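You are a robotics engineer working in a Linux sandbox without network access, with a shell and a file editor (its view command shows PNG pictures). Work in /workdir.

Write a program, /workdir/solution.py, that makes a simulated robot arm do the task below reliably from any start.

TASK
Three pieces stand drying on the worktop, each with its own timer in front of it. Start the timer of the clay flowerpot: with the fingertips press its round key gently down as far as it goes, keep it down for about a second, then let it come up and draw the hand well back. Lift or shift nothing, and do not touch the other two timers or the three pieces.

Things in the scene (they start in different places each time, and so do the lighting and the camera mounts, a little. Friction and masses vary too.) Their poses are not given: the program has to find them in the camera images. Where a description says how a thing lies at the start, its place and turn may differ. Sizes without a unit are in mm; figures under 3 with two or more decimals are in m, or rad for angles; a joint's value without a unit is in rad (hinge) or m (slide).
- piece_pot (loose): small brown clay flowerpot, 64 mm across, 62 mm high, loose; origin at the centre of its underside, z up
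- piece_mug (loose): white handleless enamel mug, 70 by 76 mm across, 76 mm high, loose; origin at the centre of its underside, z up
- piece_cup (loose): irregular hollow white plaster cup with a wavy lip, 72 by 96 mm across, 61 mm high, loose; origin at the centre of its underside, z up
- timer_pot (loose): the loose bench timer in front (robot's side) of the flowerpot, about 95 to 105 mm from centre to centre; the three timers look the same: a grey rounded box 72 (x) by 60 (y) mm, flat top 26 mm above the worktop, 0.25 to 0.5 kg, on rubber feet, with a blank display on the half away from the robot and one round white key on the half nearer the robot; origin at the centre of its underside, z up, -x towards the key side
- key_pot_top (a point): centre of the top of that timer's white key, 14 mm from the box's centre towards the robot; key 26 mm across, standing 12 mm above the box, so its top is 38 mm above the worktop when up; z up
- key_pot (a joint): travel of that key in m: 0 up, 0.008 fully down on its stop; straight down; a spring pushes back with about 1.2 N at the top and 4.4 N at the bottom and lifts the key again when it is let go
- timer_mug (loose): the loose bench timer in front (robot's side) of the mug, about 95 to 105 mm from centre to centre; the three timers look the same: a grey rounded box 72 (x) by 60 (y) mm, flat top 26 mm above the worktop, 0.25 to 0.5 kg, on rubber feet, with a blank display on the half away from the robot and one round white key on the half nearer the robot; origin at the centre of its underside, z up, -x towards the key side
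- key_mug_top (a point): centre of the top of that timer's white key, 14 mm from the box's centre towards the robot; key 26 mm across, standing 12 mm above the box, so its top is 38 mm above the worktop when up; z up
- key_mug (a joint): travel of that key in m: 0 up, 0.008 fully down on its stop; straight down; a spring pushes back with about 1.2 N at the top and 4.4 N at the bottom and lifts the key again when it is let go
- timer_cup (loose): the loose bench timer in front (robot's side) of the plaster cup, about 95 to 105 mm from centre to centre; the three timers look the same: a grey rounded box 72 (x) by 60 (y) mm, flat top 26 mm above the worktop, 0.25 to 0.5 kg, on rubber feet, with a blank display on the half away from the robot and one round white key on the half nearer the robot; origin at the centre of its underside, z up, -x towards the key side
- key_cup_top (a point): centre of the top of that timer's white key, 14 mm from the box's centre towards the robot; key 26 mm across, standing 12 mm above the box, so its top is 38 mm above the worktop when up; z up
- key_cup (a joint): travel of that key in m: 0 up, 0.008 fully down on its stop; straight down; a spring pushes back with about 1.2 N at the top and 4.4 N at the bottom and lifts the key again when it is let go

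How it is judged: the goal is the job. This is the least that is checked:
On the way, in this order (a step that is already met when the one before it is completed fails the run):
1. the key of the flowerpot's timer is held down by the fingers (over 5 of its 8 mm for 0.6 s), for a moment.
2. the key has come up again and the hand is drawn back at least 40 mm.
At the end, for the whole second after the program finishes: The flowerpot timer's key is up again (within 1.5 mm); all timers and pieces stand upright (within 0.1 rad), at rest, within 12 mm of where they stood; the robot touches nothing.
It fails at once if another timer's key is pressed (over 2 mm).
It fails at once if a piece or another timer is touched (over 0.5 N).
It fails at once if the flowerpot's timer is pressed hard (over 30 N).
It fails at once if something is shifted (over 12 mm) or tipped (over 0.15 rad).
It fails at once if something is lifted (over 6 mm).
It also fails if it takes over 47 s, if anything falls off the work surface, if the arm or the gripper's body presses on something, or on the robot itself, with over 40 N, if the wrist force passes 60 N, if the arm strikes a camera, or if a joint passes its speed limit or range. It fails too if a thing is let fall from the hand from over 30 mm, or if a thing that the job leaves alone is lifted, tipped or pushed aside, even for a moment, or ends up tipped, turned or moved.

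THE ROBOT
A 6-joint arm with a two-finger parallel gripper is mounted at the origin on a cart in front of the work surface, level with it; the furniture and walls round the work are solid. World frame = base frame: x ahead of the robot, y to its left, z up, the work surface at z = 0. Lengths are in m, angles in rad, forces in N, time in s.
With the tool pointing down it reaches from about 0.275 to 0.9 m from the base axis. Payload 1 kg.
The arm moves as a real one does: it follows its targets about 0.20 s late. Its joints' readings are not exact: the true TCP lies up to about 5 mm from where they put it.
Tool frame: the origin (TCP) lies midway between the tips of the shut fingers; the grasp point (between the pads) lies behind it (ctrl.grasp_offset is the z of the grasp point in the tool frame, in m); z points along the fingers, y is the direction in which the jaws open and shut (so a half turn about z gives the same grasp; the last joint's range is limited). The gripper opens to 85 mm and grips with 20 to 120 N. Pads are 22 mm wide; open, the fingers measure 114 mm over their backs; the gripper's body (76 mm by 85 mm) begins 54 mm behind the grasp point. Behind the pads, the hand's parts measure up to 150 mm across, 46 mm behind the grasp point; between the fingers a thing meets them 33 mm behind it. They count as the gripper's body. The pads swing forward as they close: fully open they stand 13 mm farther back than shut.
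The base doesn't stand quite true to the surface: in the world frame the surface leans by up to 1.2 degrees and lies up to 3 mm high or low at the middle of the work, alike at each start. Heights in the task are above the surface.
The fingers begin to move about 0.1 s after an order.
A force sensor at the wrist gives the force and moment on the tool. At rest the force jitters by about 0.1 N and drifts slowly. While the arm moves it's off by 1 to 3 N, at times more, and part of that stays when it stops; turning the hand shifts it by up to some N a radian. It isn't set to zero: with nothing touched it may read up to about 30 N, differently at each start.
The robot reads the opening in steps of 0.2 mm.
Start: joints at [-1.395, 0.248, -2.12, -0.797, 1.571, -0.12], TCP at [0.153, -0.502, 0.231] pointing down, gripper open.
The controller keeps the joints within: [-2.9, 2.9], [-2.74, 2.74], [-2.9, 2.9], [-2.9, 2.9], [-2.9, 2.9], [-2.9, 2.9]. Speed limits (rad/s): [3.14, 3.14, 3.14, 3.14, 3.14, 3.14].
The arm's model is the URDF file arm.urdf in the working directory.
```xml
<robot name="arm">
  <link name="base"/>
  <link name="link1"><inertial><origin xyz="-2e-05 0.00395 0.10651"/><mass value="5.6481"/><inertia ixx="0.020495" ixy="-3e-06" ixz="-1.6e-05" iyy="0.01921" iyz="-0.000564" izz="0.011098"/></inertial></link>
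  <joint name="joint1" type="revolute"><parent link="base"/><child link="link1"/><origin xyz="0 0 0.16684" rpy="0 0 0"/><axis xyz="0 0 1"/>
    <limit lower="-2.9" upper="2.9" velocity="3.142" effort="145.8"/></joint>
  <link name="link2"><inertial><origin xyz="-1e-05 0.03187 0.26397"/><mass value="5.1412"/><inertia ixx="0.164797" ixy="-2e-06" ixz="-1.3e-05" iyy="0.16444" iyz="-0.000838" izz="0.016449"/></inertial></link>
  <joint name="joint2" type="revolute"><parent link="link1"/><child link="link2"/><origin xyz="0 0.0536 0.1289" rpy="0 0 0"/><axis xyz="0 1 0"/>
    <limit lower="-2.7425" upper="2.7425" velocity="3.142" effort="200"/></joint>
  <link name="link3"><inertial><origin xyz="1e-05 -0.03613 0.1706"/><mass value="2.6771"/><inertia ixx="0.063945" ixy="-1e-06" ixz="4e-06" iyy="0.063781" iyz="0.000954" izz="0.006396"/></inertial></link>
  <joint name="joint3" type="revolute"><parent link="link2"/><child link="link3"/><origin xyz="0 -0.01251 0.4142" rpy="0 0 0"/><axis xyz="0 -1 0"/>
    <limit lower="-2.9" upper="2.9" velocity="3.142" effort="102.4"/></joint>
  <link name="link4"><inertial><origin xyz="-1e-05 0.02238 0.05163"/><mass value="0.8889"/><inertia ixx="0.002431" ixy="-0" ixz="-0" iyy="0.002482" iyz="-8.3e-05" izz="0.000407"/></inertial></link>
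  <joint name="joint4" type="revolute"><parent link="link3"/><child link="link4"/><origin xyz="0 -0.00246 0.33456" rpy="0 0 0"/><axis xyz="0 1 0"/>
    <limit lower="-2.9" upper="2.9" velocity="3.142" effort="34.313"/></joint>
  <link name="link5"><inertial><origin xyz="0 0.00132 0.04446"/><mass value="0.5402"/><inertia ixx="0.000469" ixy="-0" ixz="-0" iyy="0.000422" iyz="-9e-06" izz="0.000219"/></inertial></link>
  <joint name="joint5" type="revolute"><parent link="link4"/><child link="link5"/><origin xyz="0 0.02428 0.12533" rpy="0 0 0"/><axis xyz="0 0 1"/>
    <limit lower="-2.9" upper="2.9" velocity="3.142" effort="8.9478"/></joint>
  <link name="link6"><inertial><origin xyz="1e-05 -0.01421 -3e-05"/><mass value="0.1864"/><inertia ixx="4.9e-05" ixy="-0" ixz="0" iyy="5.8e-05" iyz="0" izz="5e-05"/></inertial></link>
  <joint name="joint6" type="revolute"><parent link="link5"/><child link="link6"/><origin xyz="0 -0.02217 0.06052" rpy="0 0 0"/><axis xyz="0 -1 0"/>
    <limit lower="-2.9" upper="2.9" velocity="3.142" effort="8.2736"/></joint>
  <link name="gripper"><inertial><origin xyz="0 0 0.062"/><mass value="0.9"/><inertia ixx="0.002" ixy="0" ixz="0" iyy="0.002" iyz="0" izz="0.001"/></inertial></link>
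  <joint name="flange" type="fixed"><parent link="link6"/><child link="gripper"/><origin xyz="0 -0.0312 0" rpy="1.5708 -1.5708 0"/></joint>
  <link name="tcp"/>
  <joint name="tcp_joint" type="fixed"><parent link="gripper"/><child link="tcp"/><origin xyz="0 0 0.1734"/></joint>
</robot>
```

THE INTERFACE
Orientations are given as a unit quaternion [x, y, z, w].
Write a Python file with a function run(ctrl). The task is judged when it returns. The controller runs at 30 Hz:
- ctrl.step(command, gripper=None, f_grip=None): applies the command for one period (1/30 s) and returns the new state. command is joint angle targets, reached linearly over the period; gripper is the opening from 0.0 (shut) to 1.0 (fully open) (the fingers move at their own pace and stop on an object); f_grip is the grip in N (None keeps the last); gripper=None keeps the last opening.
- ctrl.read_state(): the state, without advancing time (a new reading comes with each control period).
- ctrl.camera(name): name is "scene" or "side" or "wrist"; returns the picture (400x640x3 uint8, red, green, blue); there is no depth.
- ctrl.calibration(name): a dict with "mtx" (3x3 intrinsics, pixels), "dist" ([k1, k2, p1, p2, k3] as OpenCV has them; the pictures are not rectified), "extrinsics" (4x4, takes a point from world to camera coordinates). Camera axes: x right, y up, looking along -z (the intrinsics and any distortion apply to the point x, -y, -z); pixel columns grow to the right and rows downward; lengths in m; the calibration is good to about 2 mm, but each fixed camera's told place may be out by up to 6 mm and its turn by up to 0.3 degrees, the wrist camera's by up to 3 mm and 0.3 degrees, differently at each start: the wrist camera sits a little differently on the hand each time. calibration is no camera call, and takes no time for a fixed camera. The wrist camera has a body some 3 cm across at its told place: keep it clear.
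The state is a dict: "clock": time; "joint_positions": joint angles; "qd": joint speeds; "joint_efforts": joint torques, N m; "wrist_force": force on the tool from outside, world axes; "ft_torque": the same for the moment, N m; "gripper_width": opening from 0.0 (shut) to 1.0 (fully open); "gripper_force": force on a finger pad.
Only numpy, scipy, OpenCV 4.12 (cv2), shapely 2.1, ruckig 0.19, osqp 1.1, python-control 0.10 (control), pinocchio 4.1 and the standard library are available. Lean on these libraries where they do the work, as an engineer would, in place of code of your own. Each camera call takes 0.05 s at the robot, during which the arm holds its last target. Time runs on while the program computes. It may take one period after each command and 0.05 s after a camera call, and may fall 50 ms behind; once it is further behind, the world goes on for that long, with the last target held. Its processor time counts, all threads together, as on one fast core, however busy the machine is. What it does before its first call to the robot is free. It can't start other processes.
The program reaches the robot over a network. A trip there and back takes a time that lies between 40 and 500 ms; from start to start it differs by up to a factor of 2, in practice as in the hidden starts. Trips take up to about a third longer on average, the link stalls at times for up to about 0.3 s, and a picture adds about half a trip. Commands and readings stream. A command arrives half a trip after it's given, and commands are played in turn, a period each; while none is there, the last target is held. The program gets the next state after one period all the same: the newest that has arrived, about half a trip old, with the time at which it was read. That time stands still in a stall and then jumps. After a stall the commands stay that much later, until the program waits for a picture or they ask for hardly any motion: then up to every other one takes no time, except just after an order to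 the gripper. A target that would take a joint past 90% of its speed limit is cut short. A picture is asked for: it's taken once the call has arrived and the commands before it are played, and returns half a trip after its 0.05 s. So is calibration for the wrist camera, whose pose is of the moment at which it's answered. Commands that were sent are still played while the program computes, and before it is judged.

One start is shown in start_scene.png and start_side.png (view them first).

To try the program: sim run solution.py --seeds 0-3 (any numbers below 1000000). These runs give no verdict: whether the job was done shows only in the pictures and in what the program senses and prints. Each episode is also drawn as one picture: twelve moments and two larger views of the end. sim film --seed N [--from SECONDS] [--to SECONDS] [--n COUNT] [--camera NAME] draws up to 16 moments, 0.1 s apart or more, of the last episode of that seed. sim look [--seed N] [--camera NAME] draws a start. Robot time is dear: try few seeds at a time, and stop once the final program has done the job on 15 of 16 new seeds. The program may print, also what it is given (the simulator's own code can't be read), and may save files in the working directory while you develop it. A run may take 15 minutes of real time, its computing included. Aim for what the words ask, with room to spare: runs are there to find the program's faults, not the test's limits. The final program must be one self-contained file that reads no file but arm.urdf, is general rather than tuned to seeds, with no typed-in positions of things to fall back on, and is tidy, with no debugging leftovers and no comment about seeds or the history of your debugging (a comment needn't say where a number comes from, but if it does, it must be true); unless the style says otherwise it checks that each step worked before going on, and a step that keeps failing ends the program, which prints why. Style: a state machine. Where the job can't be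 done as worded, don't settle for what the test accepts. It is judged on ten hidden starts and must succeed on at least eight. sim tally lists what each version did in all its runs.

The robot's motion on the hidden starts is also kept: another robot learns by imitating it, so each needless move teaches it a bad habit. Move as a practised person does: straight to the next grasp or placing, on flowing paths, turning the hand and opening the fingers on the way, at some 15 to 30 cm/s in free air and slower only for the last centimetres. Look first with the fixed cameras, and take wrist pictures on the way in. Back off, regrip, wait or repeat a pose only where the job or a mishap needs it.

View /workdir/start_scene.png

View /workdir/start_side.png

```bash
cd /workdir; ls -la; sim --help; cat arm.urdf | head -5; nproc; python -V
```

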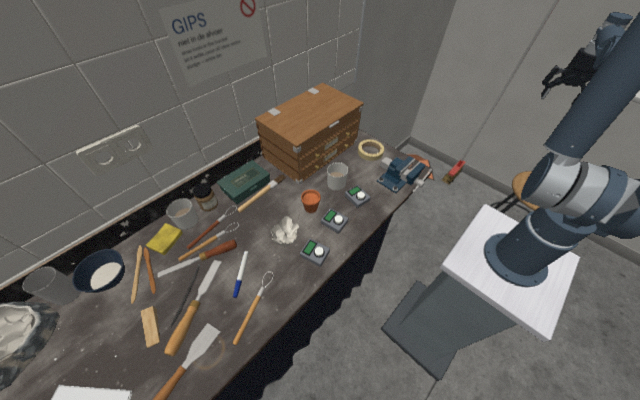

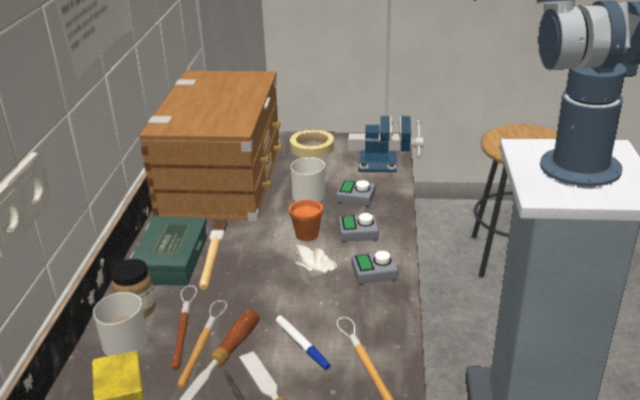

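```text
total 816
drwxr-xr-x  3 agent agent   4096 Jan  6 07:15 .
drwxr-xr-x 23 root  root    4096 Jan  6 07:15 ..
-rw-r--r--  1 agent agent   3038 Jan  1  1970 arm.urdf
drwxr-xr-x  2 agent agent   4096 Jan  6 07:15 pics
-rw-r--r--  1 agent agent 431364 Jan  1  1970 start_scene.png
-rw-r--r--  1 agent agent 384243 Jan  1  1970 start_side.png
usage: sim [-h] {run,look,film,tally} ...

positional arguments:
  {run,look,film,tally}

options:
  -h, --help            show this help message and exit
<robot name="arm">
  <link name="base"/>
  <link name="link1"><inertial><origin xyz="-2e-05 0.00395 0.10651"/><mass value="5.6481"/><inertia ixx="0.020495" ixy="-3e-06" ixz="-1.6e-05" iyy="0.01921" iyz="-0.000564" izz="0.011098"/></inertial></link>
  <joint name="joint1" type="revolute"><parent link="base"/><child link="link1"/><origin xyz="0 0 0.16684" rpy="0 0 0"/><axis xyz="0 0 1"/>
    <limit lower="-2.9" upper="2.9" velocity="3.142" effort="145.8"/></joint>
4
Python 3.13.15
```

```bash
cd /workdir; for c in run look film tally; do sim $c --help; done; ls pics; for s in 1 2 3; do sim look --seed $s; done; ls pics
```

```text
usage: sim run [-h] [--seeds SEEDS] [--film] program

positional arguments:
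  program

options:
  -h, --help     show this help message and exit
  --seeds SEEDS
  --film
usage: sim look [-h] [--seed SEED] [--camera CAMERA]

options:
  -h, --help       show this help message and exit
  --seed SEED
  --camera CAMERA
usage: sim film [-h] [--seed SEED] [--from START] [--to STOP] [--n N]
                [--camera CAMERA]

options:
  -h, --help       show this help message and exit
  --seed SEED
  --from START
  --to STOP
  --n N
  --camera CAMERA
usage: sim tally [-h] [program]

positional arguments:
  program

options:
  -h, --help  show this help message and exit
picture: /workdir/pics/look_1.png
picture: /workdir/pics/look_2.png
picture: /workdir/pics/look_3.png
look_1.png
look_2.png
look_3.png
```

View /workdir/pics/look_1.png

View /workdir/pics/look_2.png

View /workdir/pics/look_3.png

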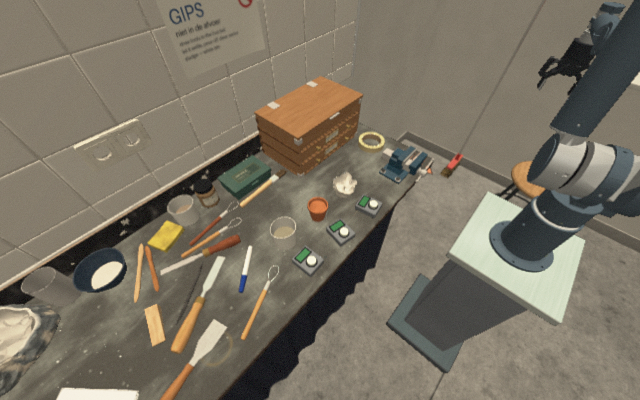

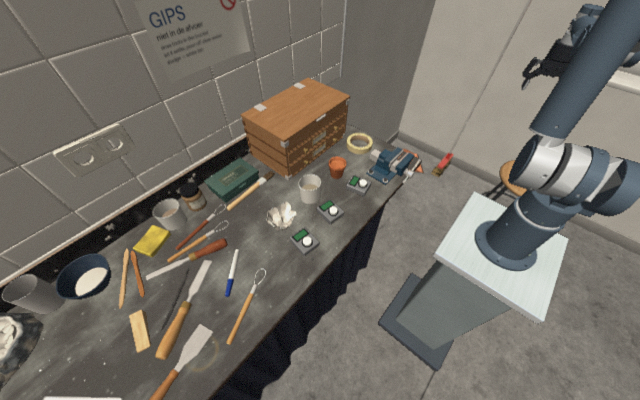

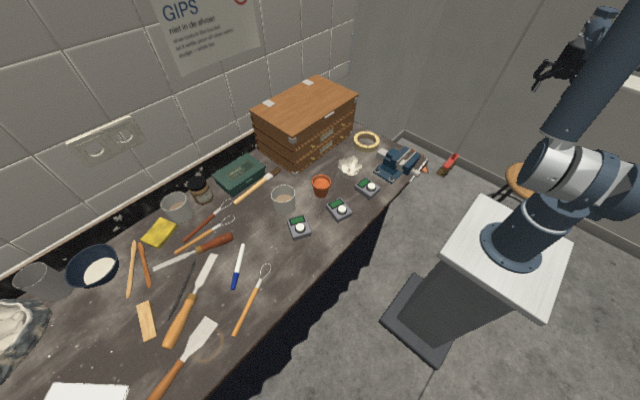

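```bash
cd /workdir; mkdir -p dev data; cat > dev/grab.py <<'E'
import numpy as np, pickle, time, os
def run(ctrl):
    d={}
    s=ctrl.read_state(); print(s, ctrl.grasp_offset, [a for a in dir(ctrl) if not a.startswith('_')])
    for n in ("scene","side","wrist"):
        d[n]=(ctrl.camera(n),ctrl.calibration(n)); print(n,d[n][1],ctrl.read_state()['clock'])
    d['state']=ctrl.read_state()
    k=len(os.listdir('data'))
    pickle.dump(d,open(f'data/grab_{time.time_ns()}.pkl','wb'))
E
sim run dev/grab.py --seeds 0-3; ls data pics
```

```text
seed 0: ran (2.06 s)
  peaks (forces smoothed over 0.04 s; joint_speed as a share of its limit): {'wrist_N': 0.57, 'joint_speed': 0.01}
  printed:
    {'clock': 0.0, 'joint_positions': array([-1.39506208,  0.25344562, -2.12674175, -0.79087193,  1.57086814,
           -0.12010436]), 'qd': array([-0.00011973,  0.01364404, -0.023573  ,  0.0183091 , -0.00452169,
            0.00023485]), 'joint_efforts': array([-6.69742013e-02, -2.14424240e+01,  1.18210308e+01, -3.39730917e+00,
           -9.94431050e-03,  1.94393729e-03]), 'wrist_force': array([  6.87856623,  13.49192778, -22.61628622]), 'ft_torque': array([ 0.43952626, -0.02074514,  0.12237112]), 'gripper_force': 0.0, 'gripper_width': 0.9998009367681499} -0.0187 ['MotionError', 'calibration', 'camera', 'grasp_offset', 'read_state', 'step']
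    scene {'mtx': array([[265.40896432,   0.        , 316.47656545],
           [  0.        , 265.40896432, 197.05284137],
           [  0.        ,   0.        ,   1.        ]]), 'dist': array([-0.00968375,  0.        ,  0.        ,  0.        ,  0.        ]), 'extrinsics': array([[-0.78664798, -0.61717698, -0.01665912,  0.56650242],
           [ 0.46383144, -0.60857337,  0.64381585, -0.10690409],
           [-0.40748662,  0.49872941,  0.7649991 , -0.80090622],
           [ 0.        ,  0.        ,  0.        ,  1.        ]])} 0.1583
    side {'mtx': array([[697.40580106,   0.        , 321.50510604],
           [  0.        , 697.40580106, 201.99771881],
           [  0.        ,   0.        ,   1.        ]]), 'dist': array([0.01688793, 0.        , 0.        , 0.        , 0.        ]), 'extrinsics': array([[-0.99584063, -0.08851995, -0.02157924,  0.54436901],
           [ 0.02612853, -0.50434941,  0.86310427,  0.07509263],
           [-0.08728542,  0.85895046,  0.50456453, -1.54557523],
           [ 0.        ,  0.        ,  0.        ,  1.        ]])} 0.3833
    wrist {'mtx': array([[371.16393696,   0.        , 319.40709179],
           [  0.        , 371.16393696, 195.08154753],
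           [  0.        ,   0.        ,   1.        ]]), 'dist': array([-0.00268423,  0.        ,  0.        ,  0.        ,  0.        ]), 'extrinsics': array([[-0.9567203 , -0.29100491, -0.00154954,  0.02198988],
           [ 0.2752593 , -0.9032007 , -0.3293339 , -0.4489997 ],
           [ 0.09443824, -0.31550695,  0.94421226, -0.5430679 ],
           [ 0.        ,  0.        ,  0.        ,  1.        ]])} 0.6917
seed 1: ran (2.18 s)
  peaks (forces smoothed over 0.04 s; joint_speed as a share of its limit): {'wrist_N': 0.57, 'joint_speed': 0.01}
  printed:
    {'clock': 0.0, 'joint_positions': array([-1.39505992,  0.2534476 , -2.12674476, -0.79087408,  1.57086875,
           -0.12009865]), 'qd': array([-0.00238907,  0.01524377, -0.02308899,  0.01953831,  0.00179317,
            0.00309824]), 'joint_efforts': array([-6.57920661e-02, -2.14495724e+01,  1.18237288e+01, -3.39649961e+00,
           -3.92041273e-03,  4.83984516e-03]), 'wrist_force': array([  2.08413134, -12.66879853,  -5.82669578]), 'ft_torque': array([ 0.03790081, -0.00275498,  0.03441436]), 'gripper_force': 0.0, 'gripper_width': 0.9998009367681499} -0.0187 ['MotionError', 'calibration', 'camera', 'grasp_offset', 'read_state', 'step']
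    scene {'mtx': array([[265.40896432,   0.        , 316.47656545],
           [  0.        , 265.40896432, 197.05284137],
           [  0.        ,   0.        ,   1.        ]]), 'dist': array([-0.00968375,  0.        ,  0.        ,  0.        ,  0.        ]), 'extrinsics': array([[-0.74242105, -0.66992732, -0.00289311,  0.60993787],
           [ 0.51024552, -0.56824773,  0.64555715, -0.14295862],
           [-0.43412037,  0.47779902,  0.76370649, -0.78496338],
           [ 0.        ,  0.        ,  0.        ,  1.        ]])} 0.175
    side {'mtx': array([[697.40580106,   0.        , 321.50510604],
           [  0.        , 697.40580106, 201.99771881],
           [  0.        ,   0.        ,   1.        ]]), 'dist': array([0.01688793, 0.        , 0.        , 0.        , 0.        ]), 'extrinsics': array([[-0.99724714, -0.07214511, -0.01712399,  0.53660729],
           [ 0.022866  , -0.51889883,  0.85452978,  0.08565781],
           [-0.07053576,  0.85178582,  0.51912004, -1.5682481 ],
           [ 0.        ,  0.        ,  0.        ,  1.        ]])} 0.45
    wrist {'mtx': array([[371.16393696,   0.        , 319.40709179],
           [  0.        , 371.16393696, 195.08154753],
           [  0.        ,   0.        ,   1.        ]]), 'dist': array([-0.00268423,  0.        ,  0.        ,  0.        ,  0.        ]), 'extrinsics': array([[-0.95671991, -0.29100629, -0.00153668,  0.02198454],
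           [ 0.27526676, -0.90323567, -0.32923173, -0.44905686],
           [ 0.09442052, -0.31540555,  0.9442479 , -0.54306896],
           [ 0.        ,  0.        ,  0.        ,  1.        ]])} 0.825
seed 2: ran (2.11 s)
  peaks (forces smoothed over 0.04 s; joint_speed as a share of its limit): {'wrist_N': 0.57, 'joint_speed': 0.01}
  printed:
    {'clock': 0.0, 'joint_positions': array([-1.39505702,  0.25344768, -2.12674337, -0.79087213,  1.5708664 ,
           -0.12009692]), 'qd': array([-0.0027983 ,  0.01319487, -0.01819981,  0.02085892,  0.00020306,
           -0.00217816]), 'joint_efforts': array([-6.69546180e-02, -2.14543776e+01,  1.18208178e+01, -3.39741784e+00,
           -9.44966768e-03, -4.16334825e-03]), 'wrist_force': array([ -0.51186689,  -4.98665098, -19.35720334]), 'ft_torque': array([ 0.10527193, -0.29198834,  0.07391993]), 'gripper_force': 0.0, 'gripper_width': 0.9998009367681499} -0.0187 ['MotionError', 'calibration', 'camera', 'grasp_offset', 'read_state', 'step']
    scene {'mtx': array([[265.40896432,   0.        , 316.47656545],
           [  0.        , 265.40896432, 197.05284137],
           [  0.        ,   0.        ,   1.        ]]), 'dist': array([-0.00968375,  0.        ,  0.        ,  0.        ,  0.        ]), 'extrinsics': array([[-0.75587963, -0.65470975,  0.00106423,  0.57101197],
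           [ 0.50229404, -0.57886754,  0.64234964, -0.1358992 ],
           [-0.41993653,  0.48607356,  0.76641099, -0.79958589],
           [ 0.        ,  0.        ,  0.        ,  1.        ]])} 0.2417
    side {'mtx': array([[697.40580106,   0.        , 321.50510604],
           [  0.        , 697.40580106, 201.99771881],
           [  0.        ,   0.        ,   1.        ]]), 'dist': array([0.01688793, 0.        , 0.        , 0.        , 0.        ]), 'extrinsics': array([[-0.99579717, -0.08591756, -0.03172023,  0.57100676],
           [ 0.01768874, -0.52024521,  0.85383372,  0.09160102],
           [-0.08986161,  0.84968411,  0.51957848, -1.55014448],
           [ 0.        ,  0.        ,  0.        ,  1.        ]])} 0.4417
    wrist {'mtx': array([[371.16393696,   0.        , 319.40709179],
           [  0.        , 371.16393696, 195.08154753],
           [  0.        ,   0.        ,   1.        ]]), 'dist': array([-0.00268423,  0.        ,  0.        ,  0.        ,  0.        ]), 'extrinsics': array([[-0.95671758, -0.29101428, -0.0014721 ,  0.02195347],
           [ 0.27530657, -0.90341528, -0.32870523, -0.44935454],
           [ 0.094328  , -0.31488335,  0.94443142, -0.5430752 ],
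           [ 0.        ,  0.        ,  0.        ,  1.        ]])} 0.7583
seed 3: ran (2.38 s)
  peaks (forces smoothed over 0.04 s; joint_speed as a share of its limit): {'wrist_N': 0.57, 'joint_speed': 0.01}
  printed:
    {'clock': 0.0, 'joint_positions': array([-1.39505911,  0.25344729, -2.12674552, -0.79087238,  1.57087165,
           -0.12009979]), 'qd': array([-0.00333874,  0.01630493, -0.01992753,  0.02151217, -0.00243368,
           -0.00140751]), 'joint_efforts': array([-7.15171788e-02, -2.14624508e+01,  1.18195897e+01, -3.39130202e+00,
           -6.87725534e-03, -1.01833694e-03]), 'wrist_force': array([ 6.30945041, -0.14072658,  0.36390535]), 'ft_torque': array([-0.01269447, -0.0806474 ,  0.05631793]), 'gripper_force': 0.0, 'gripper_width': 0.9998009367681499} -0.0187 ['MotionError', 'calibration', 'camera', 'grasp_offset', 'read_state', 'step']
    scene {'mtx': array([[265.40896432,   0.        , 316.47656545],
           [  0.        , 265.40896432, 197.05284137],
           [  0.        ,   0.        ,   1.        ]]), 'dist': array([-0.00968375,  0.        ,  0.        ,  0.        ,  0.        ]), 'extrinsics': array([[-0.73760404, -0.67503384,  0.01641966,  0.58603655],
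           [ 0.52676831, -0.56004191,  0.63942803, -0.15186159],
           [-0.42243986,  0.48029405,  0.76867561, -0.80165648],
           [ 0.        ,  0.        ,  0.        ,  1.        ]])} 0.2167
    side {'mtx': array([[697.40580106,   0.        , 321.50510604],
           [  0.        , 697.40580106, 201.99771881],
           [  0.        ,   0.        ,   1.        ]]), 'dist': array([0.01688793, 0.        , 0.        , 0.        , 0.        ]), 'extrinsics': array([[-0.99241226, -0.12221818,  0.01343988,  0.56413081],
           [ 0.07532523, -0.51793959,  0.85209429,  0.06842814],
           [-0.09718037,  0.84664118,  0.52321571, -1.54368948],
           [ 0.        ,  0.        ,  0.        ,  1.        ]])} 0.5417
    wrist {'mtx': array([[371.16393696,   0.        , 319.40709179],
           [  0.        , 371.16393696, 195.08154753],
           [  0.        ,   0.        ,   1.        ]]), 'dist': array([-0.00268423,  0.        ,  0.        ,  0.        ,  0.        ]), 'extrinsics': array([[-0.95672023, -0.29100526, -0.00153039,  0.02198118],
           [ 0.27526733, -0.90324835, -0.32919647, -0.44907754],
           [ 0.09441559, -0.31537019,  0.94426021, -0.54307   ],
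           [ 0.        ,  0.        ,  0.        ,  1.        ]])} 0.9917
4 run
data:
grab_1799219771607261321.pkl
grab_1799219771647831488.pkl
grab_1799219771658991986.pkl
grab_1799219771894328345.pkl

pics:
look_1.png
look_2.png
look_3.png
```

```bash
cd /workdir; cat > dev/show.py <<'E'
import pickle,glob,cv2,numpy as np
rows=[]
for f in sorted(glob.glob('data/grab*')):
    d=pickle.load(open(f,'rb'))
    rows.append(np.hstack([d['scene'][0][130:300,240:420].repeat(3,0).repeat(3,1)[:510], d['side'][0][130:300,230:450].repeat(3,0).repeat(3,1), cv2.resize(d['wrist'][0],(816,510))]))
    for n in ('scene','side','wrist'):
        print(n,np.linalg.inv(d[n][1]['extrinsics'])[:3,3])
cv2.imwrite('pics/a.png',np.vstack(rows)[...,::-1])
import pinocchio as pin
m=pin.buildModelFromUrdf('arm.urdf');da=m.createData()
pin.framesForwardKinematics(m,da,d['state']['joint_positions']);T=da.oMf[m.getFrameId('tcp')].homogeneous
np.set_printoptions(precision=4,suppress=True)
print(T);print(np.linalg.inv(T)@np.linalg.inv(d['wrist'][1]['extrinsics']))
E
python dev/show.py
```

View /workdir/pics/a.png

```text
scene [0.18500611 0.70243286 0.6935342 ]
side [0.42255386 1.41897283 0.75010073]
wrist [ 0.19592033 -0.5704935   0.36498175]
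scene [0.16410235 0.68383703 0.69949853]
side [0.42768813 1.41384764 0.74532214]
wrist [ 0.19594072 -0.57057032  0.36522441]
scene [0.16886489 0.68400876 0.69095653]
side [0.40523653 1.41363299 0.72677673]
wrist [ 0.19591588 -0.57047938  0.36493462]
scene [0.17360715 0.69557649 0.70369582]
side [0.40467965 1.41133977 0.74179351]
wrist [ 0.19592049 -0.5705      0.36499829]
[[ 0.2915 -0.9566 -0.0032  0.1522]
 [-0.9564 -0.2915  0.0185 -0.4973]
 [-0.0186 -0.0023 -0.9998  0.2243]
 [ 0.      0.      0.      1.    ]]
[[-0.0005  0.9502  0.3116  0.0801]
 [ 1.      0.0007 -0.0006 -0.0208]
 [-0.0008  0.3116 -0.9502 -0.1422]
 [ 0.      0.      0.      1.    ]]
```

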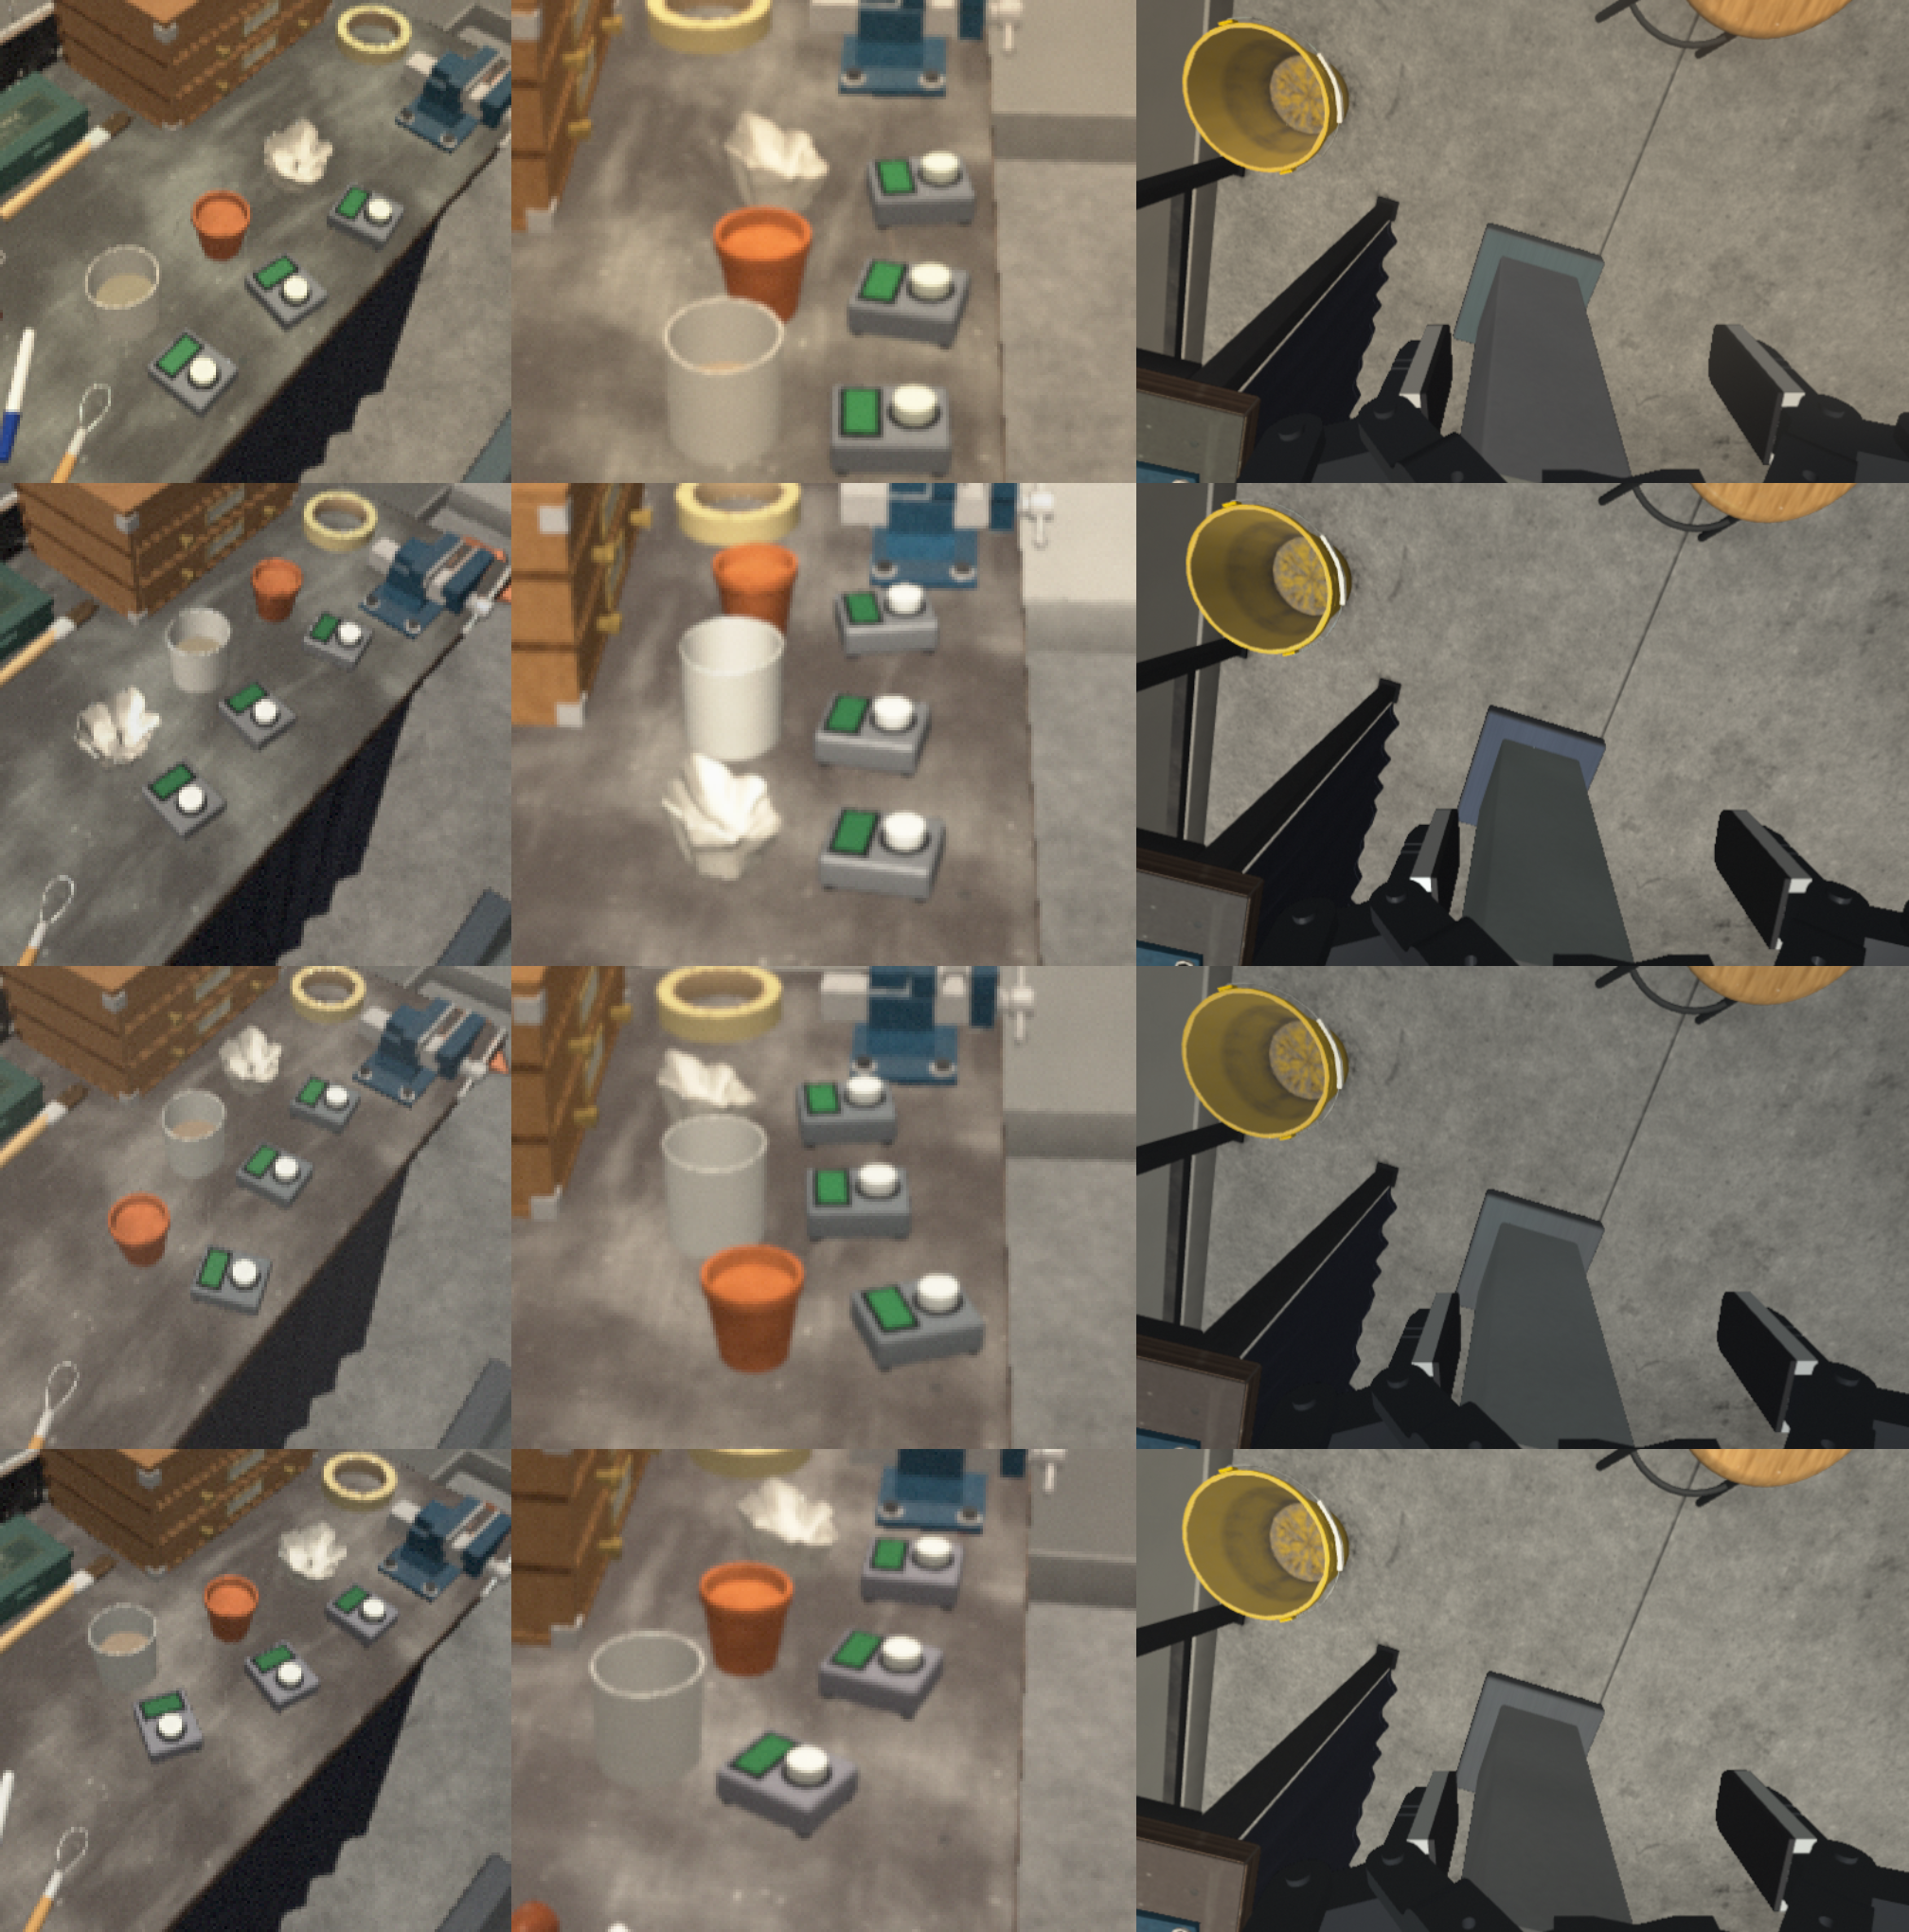

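```bash
cd /workdir; cat > dev/rect.py <<'E'
import pickle,glob,cv2,numpy as np
def proj(c,P):
    E=c['extrinsics'];p=(P@E[:3,:3].T+E[:3,3])*[1,-1,-1]
    return cv2.projectPoints(p.reshape(-1,3),np.zeros(3),np.zeros(3),c['mtx'],c['dist'])[0].reshape(P.shape[:-1]+(2,))
X,Y=np.meshgrid(np.arange(.8,.3,-.0015),np.arange(.35,-.45,-.0015),indexing='ij')
rows=[]
for f in sorted(glob.glob('data/grab*')):
    d=pickle.load(open(f,'rb'));r=[]
    for n in('scene','side'):
        uv=proj(d[n][1],np.dstack([X,Y,0*X+.038])).astype(np.float32)
        im=cv2.remap(d[n][0],uv,None,cv2.INTER_LINEAR)
        for x in np.arange(.3,.81,.1): cv2.line(im,(0,int((.8-x)/.0015)),(600,int((.8-x)/.0015)),(0,0,255),1)
        for y in np.arange(-.4,.31,.1): cv2.line(im,(int((.35-y)/.0015),0),(int((.35-y)/.0015),400),(255 if abs(y)<.01 else 0,0,255),1)
        r.append(im)
    h=cv2.cvtColor(d['scene'][0],cv2.COLOR_RGB2HSV)
    m=((h[...,0]<12)&(h[...,1]>140))*255;g=((h[...,0]>50)&(h[...,0]<80)&(h[...,1]>80)&(h[...,2]>60))*255
    r.append(cv2.resize(np.dstack([m,g,0*m]).astype(np.uint8),(534,r[0].shape[0])))
    rows.append(np.hstack(r))
cv2.imwrite('pics/a.png',np.vstack(rows)[...,::-1])
E
python dev/rect.py
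```

View /workdir/pics/a.png

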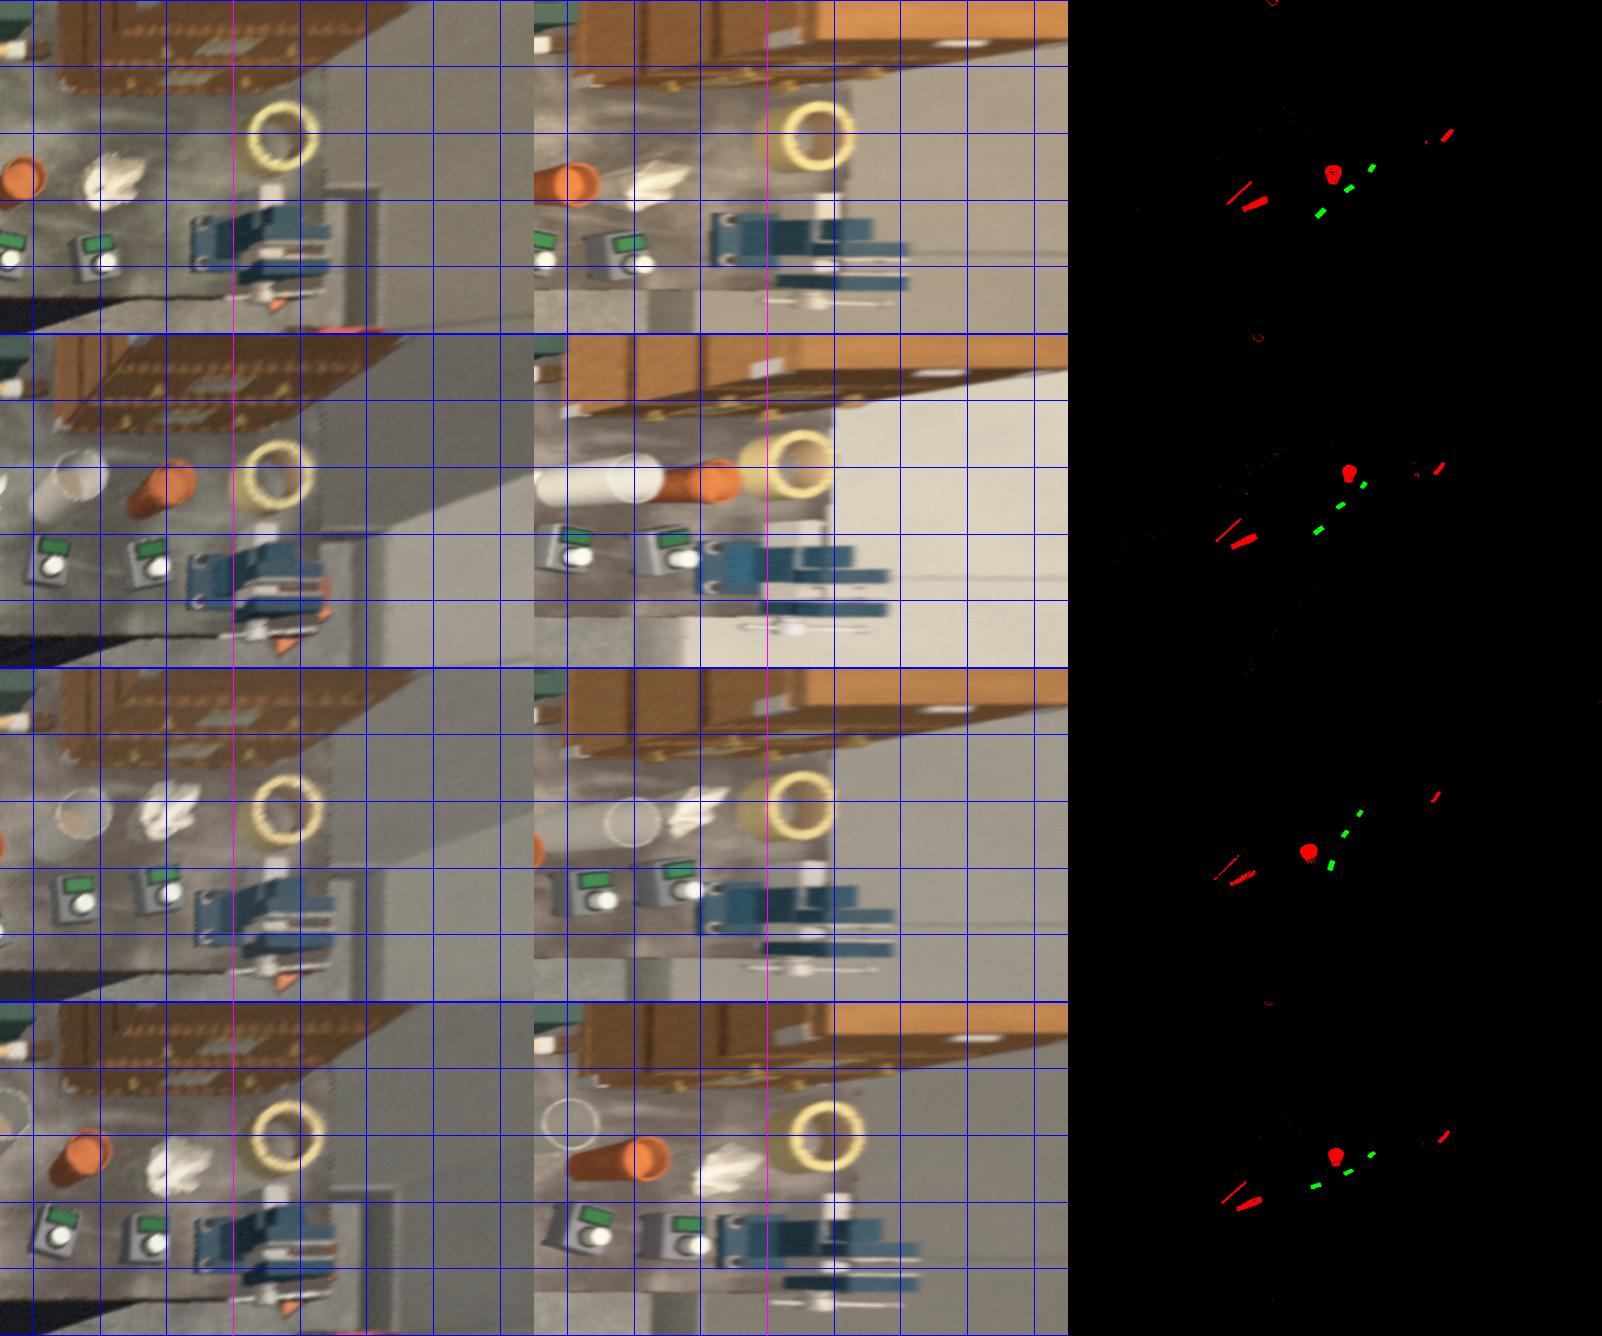

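```bash
cd /workdir; cat > dev/core.py <<'E'
import cv2
import numpy as np
import pinocchio as pin
from ruckig import InputParameter, Ruckig, Trajectory
from scipy.interpolate import BPoly
from scipy.spatial.transform import Rotation, Slerp

cv2.setNumThreads(1)
DT = 1 / 30
BOX_TOP, KEY_TOP, KEY_RADIUS, KEY_OFFSET = 0.026, 0.038, 0.013, 0.014
POT_HEIGHT, POT_RADIUS, POT_DISTANCE = 0.062, 0.032, 0.100
HAND = np.array([[0., -1, 0], [-1, 0, 0], [0, 0, -1]])

class View:
    def __init__(self, image, calibration, pose=None):
        self.image = image
        self.hsv = cv2.cvtColor(image, cv2.COLOR_RGB2HSV)
        self.mtx, self.dist = np.asarray(calibration["mtx"]), np.asarray(calibration["dist"])
        if pose is None:
            pose = np.linalg.inv(calibration["extrinsics"])
        self.axes, self.eye = pose[:3, :3] * [1, -1, -1], pose[:3, 3]
    def project(self, points):
        local = (np.reshape(points, (-1, 3)) - self.eye) @ self.axes
        return cv2.projectPoints(local, np.zeros(3), np.zeros(3), self.mtx, self.dist)[0][:, 0]
    def on_plane(self, pixels, z):
        flat = cv2.undistortPoints(np.array(pixels, float).reshape(-1, 1, 2), self.mtx, self.dist)[:, 0]
        rays = np.c_[flat, np.ones(len(flat))] @ self.axes.T
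        return (self.eye + rays * ((z - self.eye[2]) / rays[:, 2:]))[:, :2]

def blobs(mask, least):
    n, labels, stats, _ = cv2.connectedComponentsWithStats(mask.astype(np.uint8))
    for i in np.flatnonzero(stats[1:, 4] >= least) + 1:
        x, y, w, h, _ = stats[i]
        yield np.argwhere(labels[y:y+h, x:x+w] == i)[:, ::-1] + [x, y]

class Arm:
    def __init__(self):
        self.model = pin.buildModelFromUrdf("arm.urdf")
        self.data = self.model.createData()
        self.tcp = self.model.getFrameId("tcp")
    def fk(self, q):
        pin.framesForwardKinematics(self.model, self.data, np.asarray(q))
        return self.data.oMf[self.tcp].homogeneous.copy()
    def ik(self, p, R, q):
        for _ in range(20):
            T = self.fk(q)
            e = np.r_[p - T[:3, 3], pin.log3(R @ T[:3, :3].T)]
            if np.abs(e).max() < 1e-6:
                return q
            q = q + np.linalg.solve(pin.computeFrameJacobian(self.model, self.data, q, self.tcp, pin.LOCAL_WORLD_ALIGNED), e)
        raise RuntimeError

def profile(length, speed, accel):
    i = InputParameter(1)
    i.target_position = [length]; i.max_velocity=[speed]; i.max_acceleration=[accel]; i.max_jerk=[4*accel]
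    t = Trajectory(1); Ruckig(1).calculate(i, t)
    return np.array([t.at_time(min(x, t.duration))[0][0] for x in np.arange(DT, t.duration + DT, DT)])
E
cat > dev/t1.py <<'E'
import sys;sys.path.insert(0,'dev')
from core import *
import pickle,glob
np.set_printoptions(precision=3,suppress=True)
for f in sorted(glob.glob('data/grab*')):
    d=pickle.load(open(f,'rb'));print()
    for n in('scene','side'):
        v=View(*d[n]);h,s,val=np.moveaxis(v.hsv,2,0)
        for b in blobs((h>45)&(h<80)&(s>80)&(val>50),8):
            p=v.on_plane(b,.026);print(n,'G',len(b),p.mean(0),np.array(cv2.minAreaRect(p.astype(np.float32))[1]),np.median(v.hsv[b[:,1],b[:,0]],0))
        for b in blobs((h<12)&(s>130),40):
            p=v.on_plane(b,.035);print(n,'O',len(b),p.mean(0),np.array(cv2.minAreaRect(p.astype(np.float32))[1]),np.percentile(v.hsv[b[:,1],b[:,0]],[5,50,95],axis=0).ravel())
E
python dev/t1.py
```

```text

scene G 62 [0.44  0.194] [0.019 0.042] [ 63.  116.  132.5]
scene G 73 [0.444 0.328] [0.038 0.019] [ 63. 111. 136.]
scene G 92 [0.453 0.467] [0.019 0.041] [ 62. 108. 145.]
scene O 117 [ 0.298 -0.173] [0.108 0.023] [  2.8 135.8 113.8   4.  157.  187.    8.  186.2 223. ]
scene O 340 [0.527 0.321] [0.061 0.091] [  9.   153.95  99.    11.   167.   174.    11.   176.   221.  ]
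scene O 132 [0.717 0.606] [0.013 0.112] [  8.   139.    98.     9.   162.   140.    10.45 175.   158.45]
scene O 260 [0.637 0.593] [0.086 0.031] [  8.   140.    89.     9.   166.   137.    10.05 177.   157.  ]
side G 106 [0.436 0.187] [0.02  0.041] [ 62. 121. 143.]
side G 140 [0.441 0.323] [0.043 0.021] [ 63. 122. 143.]
side G 186 [0.451 0.466] [0.019 0.042] [ 63. 123. 143.]
side O 803 [0.521 0.312] [0.066 0.135] [ 10.  148.1 120.   11.  183.  147.   11.  190.  226.9]
side O 753 [0.64  0.604] [0.101 0.033] [  9.  146.2  95.   10.  179.  153.   11.  187.  178. ]
side O 400 [0.726 0.631] [0.012 0.125] [  9.   141.   113.95  10.   176.   157.    11.   185.   172.  ]

scene G 50 [0.484 0.114] [0.02 0.04] [ 67.  119.  109.5]
scene G 64 [0.487 0.261] [0.041 0.02 ] [ 67. 119. 111.]
scene G 82 [0.475 0.399] [0.04 0.02] [ 67.  119.5 112.5]
scene O 104 [ 0.284 -0.18 ] [0.02  0.105] [  2.   135.15 130.6    3.   152.   176.     7.   184.55 201.85]
scene O 280 [0.569 0.105] [0.059 0.105] [  9.   148.9   84.    10.   164.   170.5   11.   173.05 206.  ]
scene O 131 [0.711 0.609] [0.012 0.113] [  8.  136.5  84.    9.  158.  128.   10.  171.  143.5]
scene O 263 [0.63  0.598] [0.087 0.031] [  8.  141.   84.   10.  161.  132.   11.  172.9 151. ]
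side G 88 [0.495 0.12 ] [0.02 0.04] [ 66. 127. 124.]
side G 119 [0.498 0.268] [0.041 0.02 ] [ 66. 127. 125.]
side G 159 [0.486 0.407] [0.041 0.02 ] [ 66. 127. 126.]
side O 495 [0.576 0.103] [0.063 0.131] [ 10.  149.4 106.7  11.  178.  169.   11.  184.  229. ]
side O 749 [0.646 0.617] [0.1   0.032] [  9.  143.4  99.   10.  174.  149.   11.  182.  176. ]
side O 401 [0.732 0.644] [0.012 0.124] [  9. 139. 105.  10. 170. 145.  11. 179. 159.]

scene G 43 [0.497 0.095] [0.019 0.04 ] [ 64. 107. 133.]
scene G 56 [0.481 0.224] [0.019 0.038] [ 64.  106.5 132. ]
scene G 81 [0.435 0.37 ] [0.019 0.041] [ 64. 107. 133.]
scene O 84 [ 0.28  -0.184] [0.019 0.098] [  2.   134.   139.3    3.   144.   184.     4.   163.85 202.  ]
scene O 385 [0.527 0.381] [0.064 0.086] [  9. 136.  98.  10. 156. 184.  11. 161. 217.]
scene O 110 [0.712 0.603] [0.008 0.113] [  8.45 131.45 103.45  10.   144.   130.5   11.   153.   140.  ]
scene O 238 [0.633 0.59 ] [0.086 0.028] [  8.   133.   102.55   9.   144.5  132.    11.   154.   148.  ]
side G 89 [0.499 0.111] [0.02  0.041] [ 66. 127. 135.]
side G 117 [0.484 0.239] [0.02  0.042] [ 66. 127. 137.]
side G 159 [0.438 0.386] [0.021 0.043] [ 66. 128. 137.]
side O 1158 [0.523 0.397] [0.063 0.138] [ 10.   154.85 106.    11.   177.   158.    11.   183.   230.  ]
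side O 762 [0.637 0.618] [0.101 0.033] [  9. 146.  92.  10. 171. 138.  11. 180. 159.]
side O 398 [0.721 0.646] [0.012 0.124] [  9. 139. 106.  10. 168. 139.  11. 178. 150.]

scene G 48 [0.472 0.111] [0.019 0.04 ] [ 66. 116. 115.]
scene G 58 [0.483 0.249] [0.041 0.019] [ 66.  114.  116.5]
scene G 67 [0.529 0.382] [0.039 0.02 ] [ 66. 115. 118.]
scene O 103 [ 0.294 -0.193] [0.111 0.021] [  2.  135.1 104.2   3.  148.  175.    6.  171.9 202.9]
scene O 312 [0.568 0.226] [0.062 0.101] [  9.   144.    83.    10.   163.   166.5   11.   170.45 219.  ]
scene O 118 [0.717 0.606] [0.012 0.113] [  8.   137.85  93.     9.   154.   130.    10.15 168.   142.  ]
scene O 248 [0.636 0.593] [0.086 0.031] [  8.   142.    83.35  10.   158.   127.    11.   167.   144.  ]
side G 87 [0.468 0.097] [0.041 0.02 ] [ 65. 123. 129.]
side G 115 [0.48  0.238] [0.041 0.02 ] [ 65. 122. 129.]
side G 149 [0.528 0.375] [0.043 0.02 ] [ 65. 122. 130.]
side O 894 [0.561 0.216] [0.066 0.154] [ 10. 148. 101.  11. 176. 118.  11. 184. 233.]
side O 385 [0.728 0.629] [0.012 0.127] [  9.  139.2 111.   10.  169.  148.   10.8 180.  160. ]
side O 741 [0.642 0.602] [0.101 0.033] [  9. 146.  91.  10. 172. 145.  11. 180. 168.]
```

```bash
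cd /workdir; cat >> dev/core.py <<'E'

def find_timers(view):
    hue, sat, val = np.moveaxis(view.hsv, 2, 0)
    timers = []
    for blob in blobs((hue > 45) & (hue < 80) & (sat > 70) & (val > 40), 15):
        points = view.on_plane(blob, BOX_TOP)
        _, size, _ = cv2.minAreaRect(points.astype(np.float32))
        if not (0.012 < min(size) < 0.030 and 0.030 < max(size) < 0.052):
            continue
        display = points.mean(0)
        axis = np.linalg.eigh(np.cov(points.T))[1][:, 0]
        axis *= np.sign(axis @ display)
        timers.append(display - 0.031 * axis)
    return timers

def find_pot(view, timers):
    hue, sat, val = np.moveaxis(view.hsv, 2, 0)
    for blob in blobs((hue < 12) & (sat > 120), 100):
        p = view.on_plane(blob, .035).mean(0)
        for i,t in enumerate(timers):
            if abs(np.linalg.norm(p-t)-.114)<.02 and abs(p[1]-t[1])<.06: return i
E
cat > dev/probe.py <<'E'
import sys,time,pickle
exec(open('dev/core.py').read())
def run(ctrl):
    arm=Arm(); log=[]; pics=[]
    D=dict(log=log,pics=pics)
    try: go(ctrl,arm,log,pics,D)
    finally: pickle.dump(D,open(f'data/probe_{time.time_ns()}.pkl','wb'))
def go(ctrl,arm,log,pics,D):
    s=ctrl.read_state()
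    cw=ctrl.calibration('wrist'); s=ctrl.read_state(); D['cw']=cw; D['s0']=s
    for n in('scene','side'): D[n]=(ctrl.camera(n),ctrl.calibration(n))
    v=View(*D['scene']); T=find_timers(v); key=T[find_pot(v,T)]; D['key']=key; print(T,key)
    q=np.array(s['joint_positions']); T0=arm.fk(q); cur=dict(q=q,p=T0[:3,3])
    def step(p,R=HAND,tag=''):
        cur['q']=arm.ik(p,R,cur['q']); cur['p']=p
        s=ctrl.step(cur['q'],gripper=0.0,f_grip=40)
        log.append((tag,p.copy(),cur['q'].copy(),s,arm.fk(s['joint_positions'])[:3,3])); return s
    def line(p,v,a,tag):
        p0=cur['p'];L=np.linalg.norm(p-p0)
        for x in profile(L,v,a): step(p0+(p-p0)*x/L,tag=tag)
    def pic(cal=True):
        im=ctrl.camera('wrist'); s=ctrl.read_state(); 
        pics.append((im,s,ctrl.calibration('wrist') if cal else None,ctrl.read_state()))
    p0=T0[:3,3]; hov=np.r_[key,KEY_TOP+.075]; top=np.r_[key,p0[2]]; mid=(p0+top)/2; mid[:2]*=max(1,.4/np.hypot(*mid[:2]))
    B=BPoly(np.array([p0,mid,top,hov])[:,None],[0,1]); u=np.linspace(0,1,400)
    arc=np.r_[0,np.cumsum(np.linalg.norm(np.diff(B(u),axis=0),axis=1))]
    sl=Slerp([0,1],Rotation.from_matrix([T0[:3,:3],HAND]))
    for x in profile(arc[-1],.28,.4):
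        f=min(1,x/arc[-1]/.8); step(B(np.interp(x,arc,u)),sl(f*f*(3-2*f)).as_matrix(),'go')
    pic(False); pic()
    line(np.r_[key,KEY_TOP+.02],.1,.3,'down')
    pic()
    F=[step(cur['p'],tag='rest')['wrist_force'][2] for i in range(20)]; f0=np.mean(F[-8:])
    while cur['p'][2]>0.012:
        s=step(cur['p']-[0,0,(.008 if cur['p'][2]>.042 else .003)*DT],tag='press')
        if s['wrist_force'][2]-f0>8: break
    for i in range(30): step(cur['p'],tag='hold')
    pic()
    line(cur['p']+[0,0,.015],.02,.1,'rel')
    line(cur['p']+[0,0,.08],.15,.4,'up')
    for i in range(20): step(cur['p'],tag='end')
    pic()
E
sim run dev/probe.py --seeds 0-1
```

```text
seed 0: ran (21.02 s)
  peaks (forces smoothed over 0.04 s; joint_speed as a share of its limit): {'wrist_N': 17.81, 'joint_speed': 0.32}
  printed:
    [array([0.4664739 , 0.08978361]), array([0.4503146 , 0.22101282]), array([0.40648271, 0.35777272])] [0.40648271 0.35777272]
seed 1: ran (21.14 s)
  peaks (forces smoothed over 0.04 s; joint_speed as a share of its limit): {'wrist_N': 18.05, 'joint_speed': 0.31}
  printed:
    [array([0.40901425, 0.18905304]), array([0.41355423, 0.33190144]), array([0.42140004, 0.46505833])] [0.41355423 0.33190144]
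seed 0 drawn, picture: /workdir/pics/film_6_0.png
seed 1 drawn, picture: /workdir/pics/film_6_1.png
2 run
```

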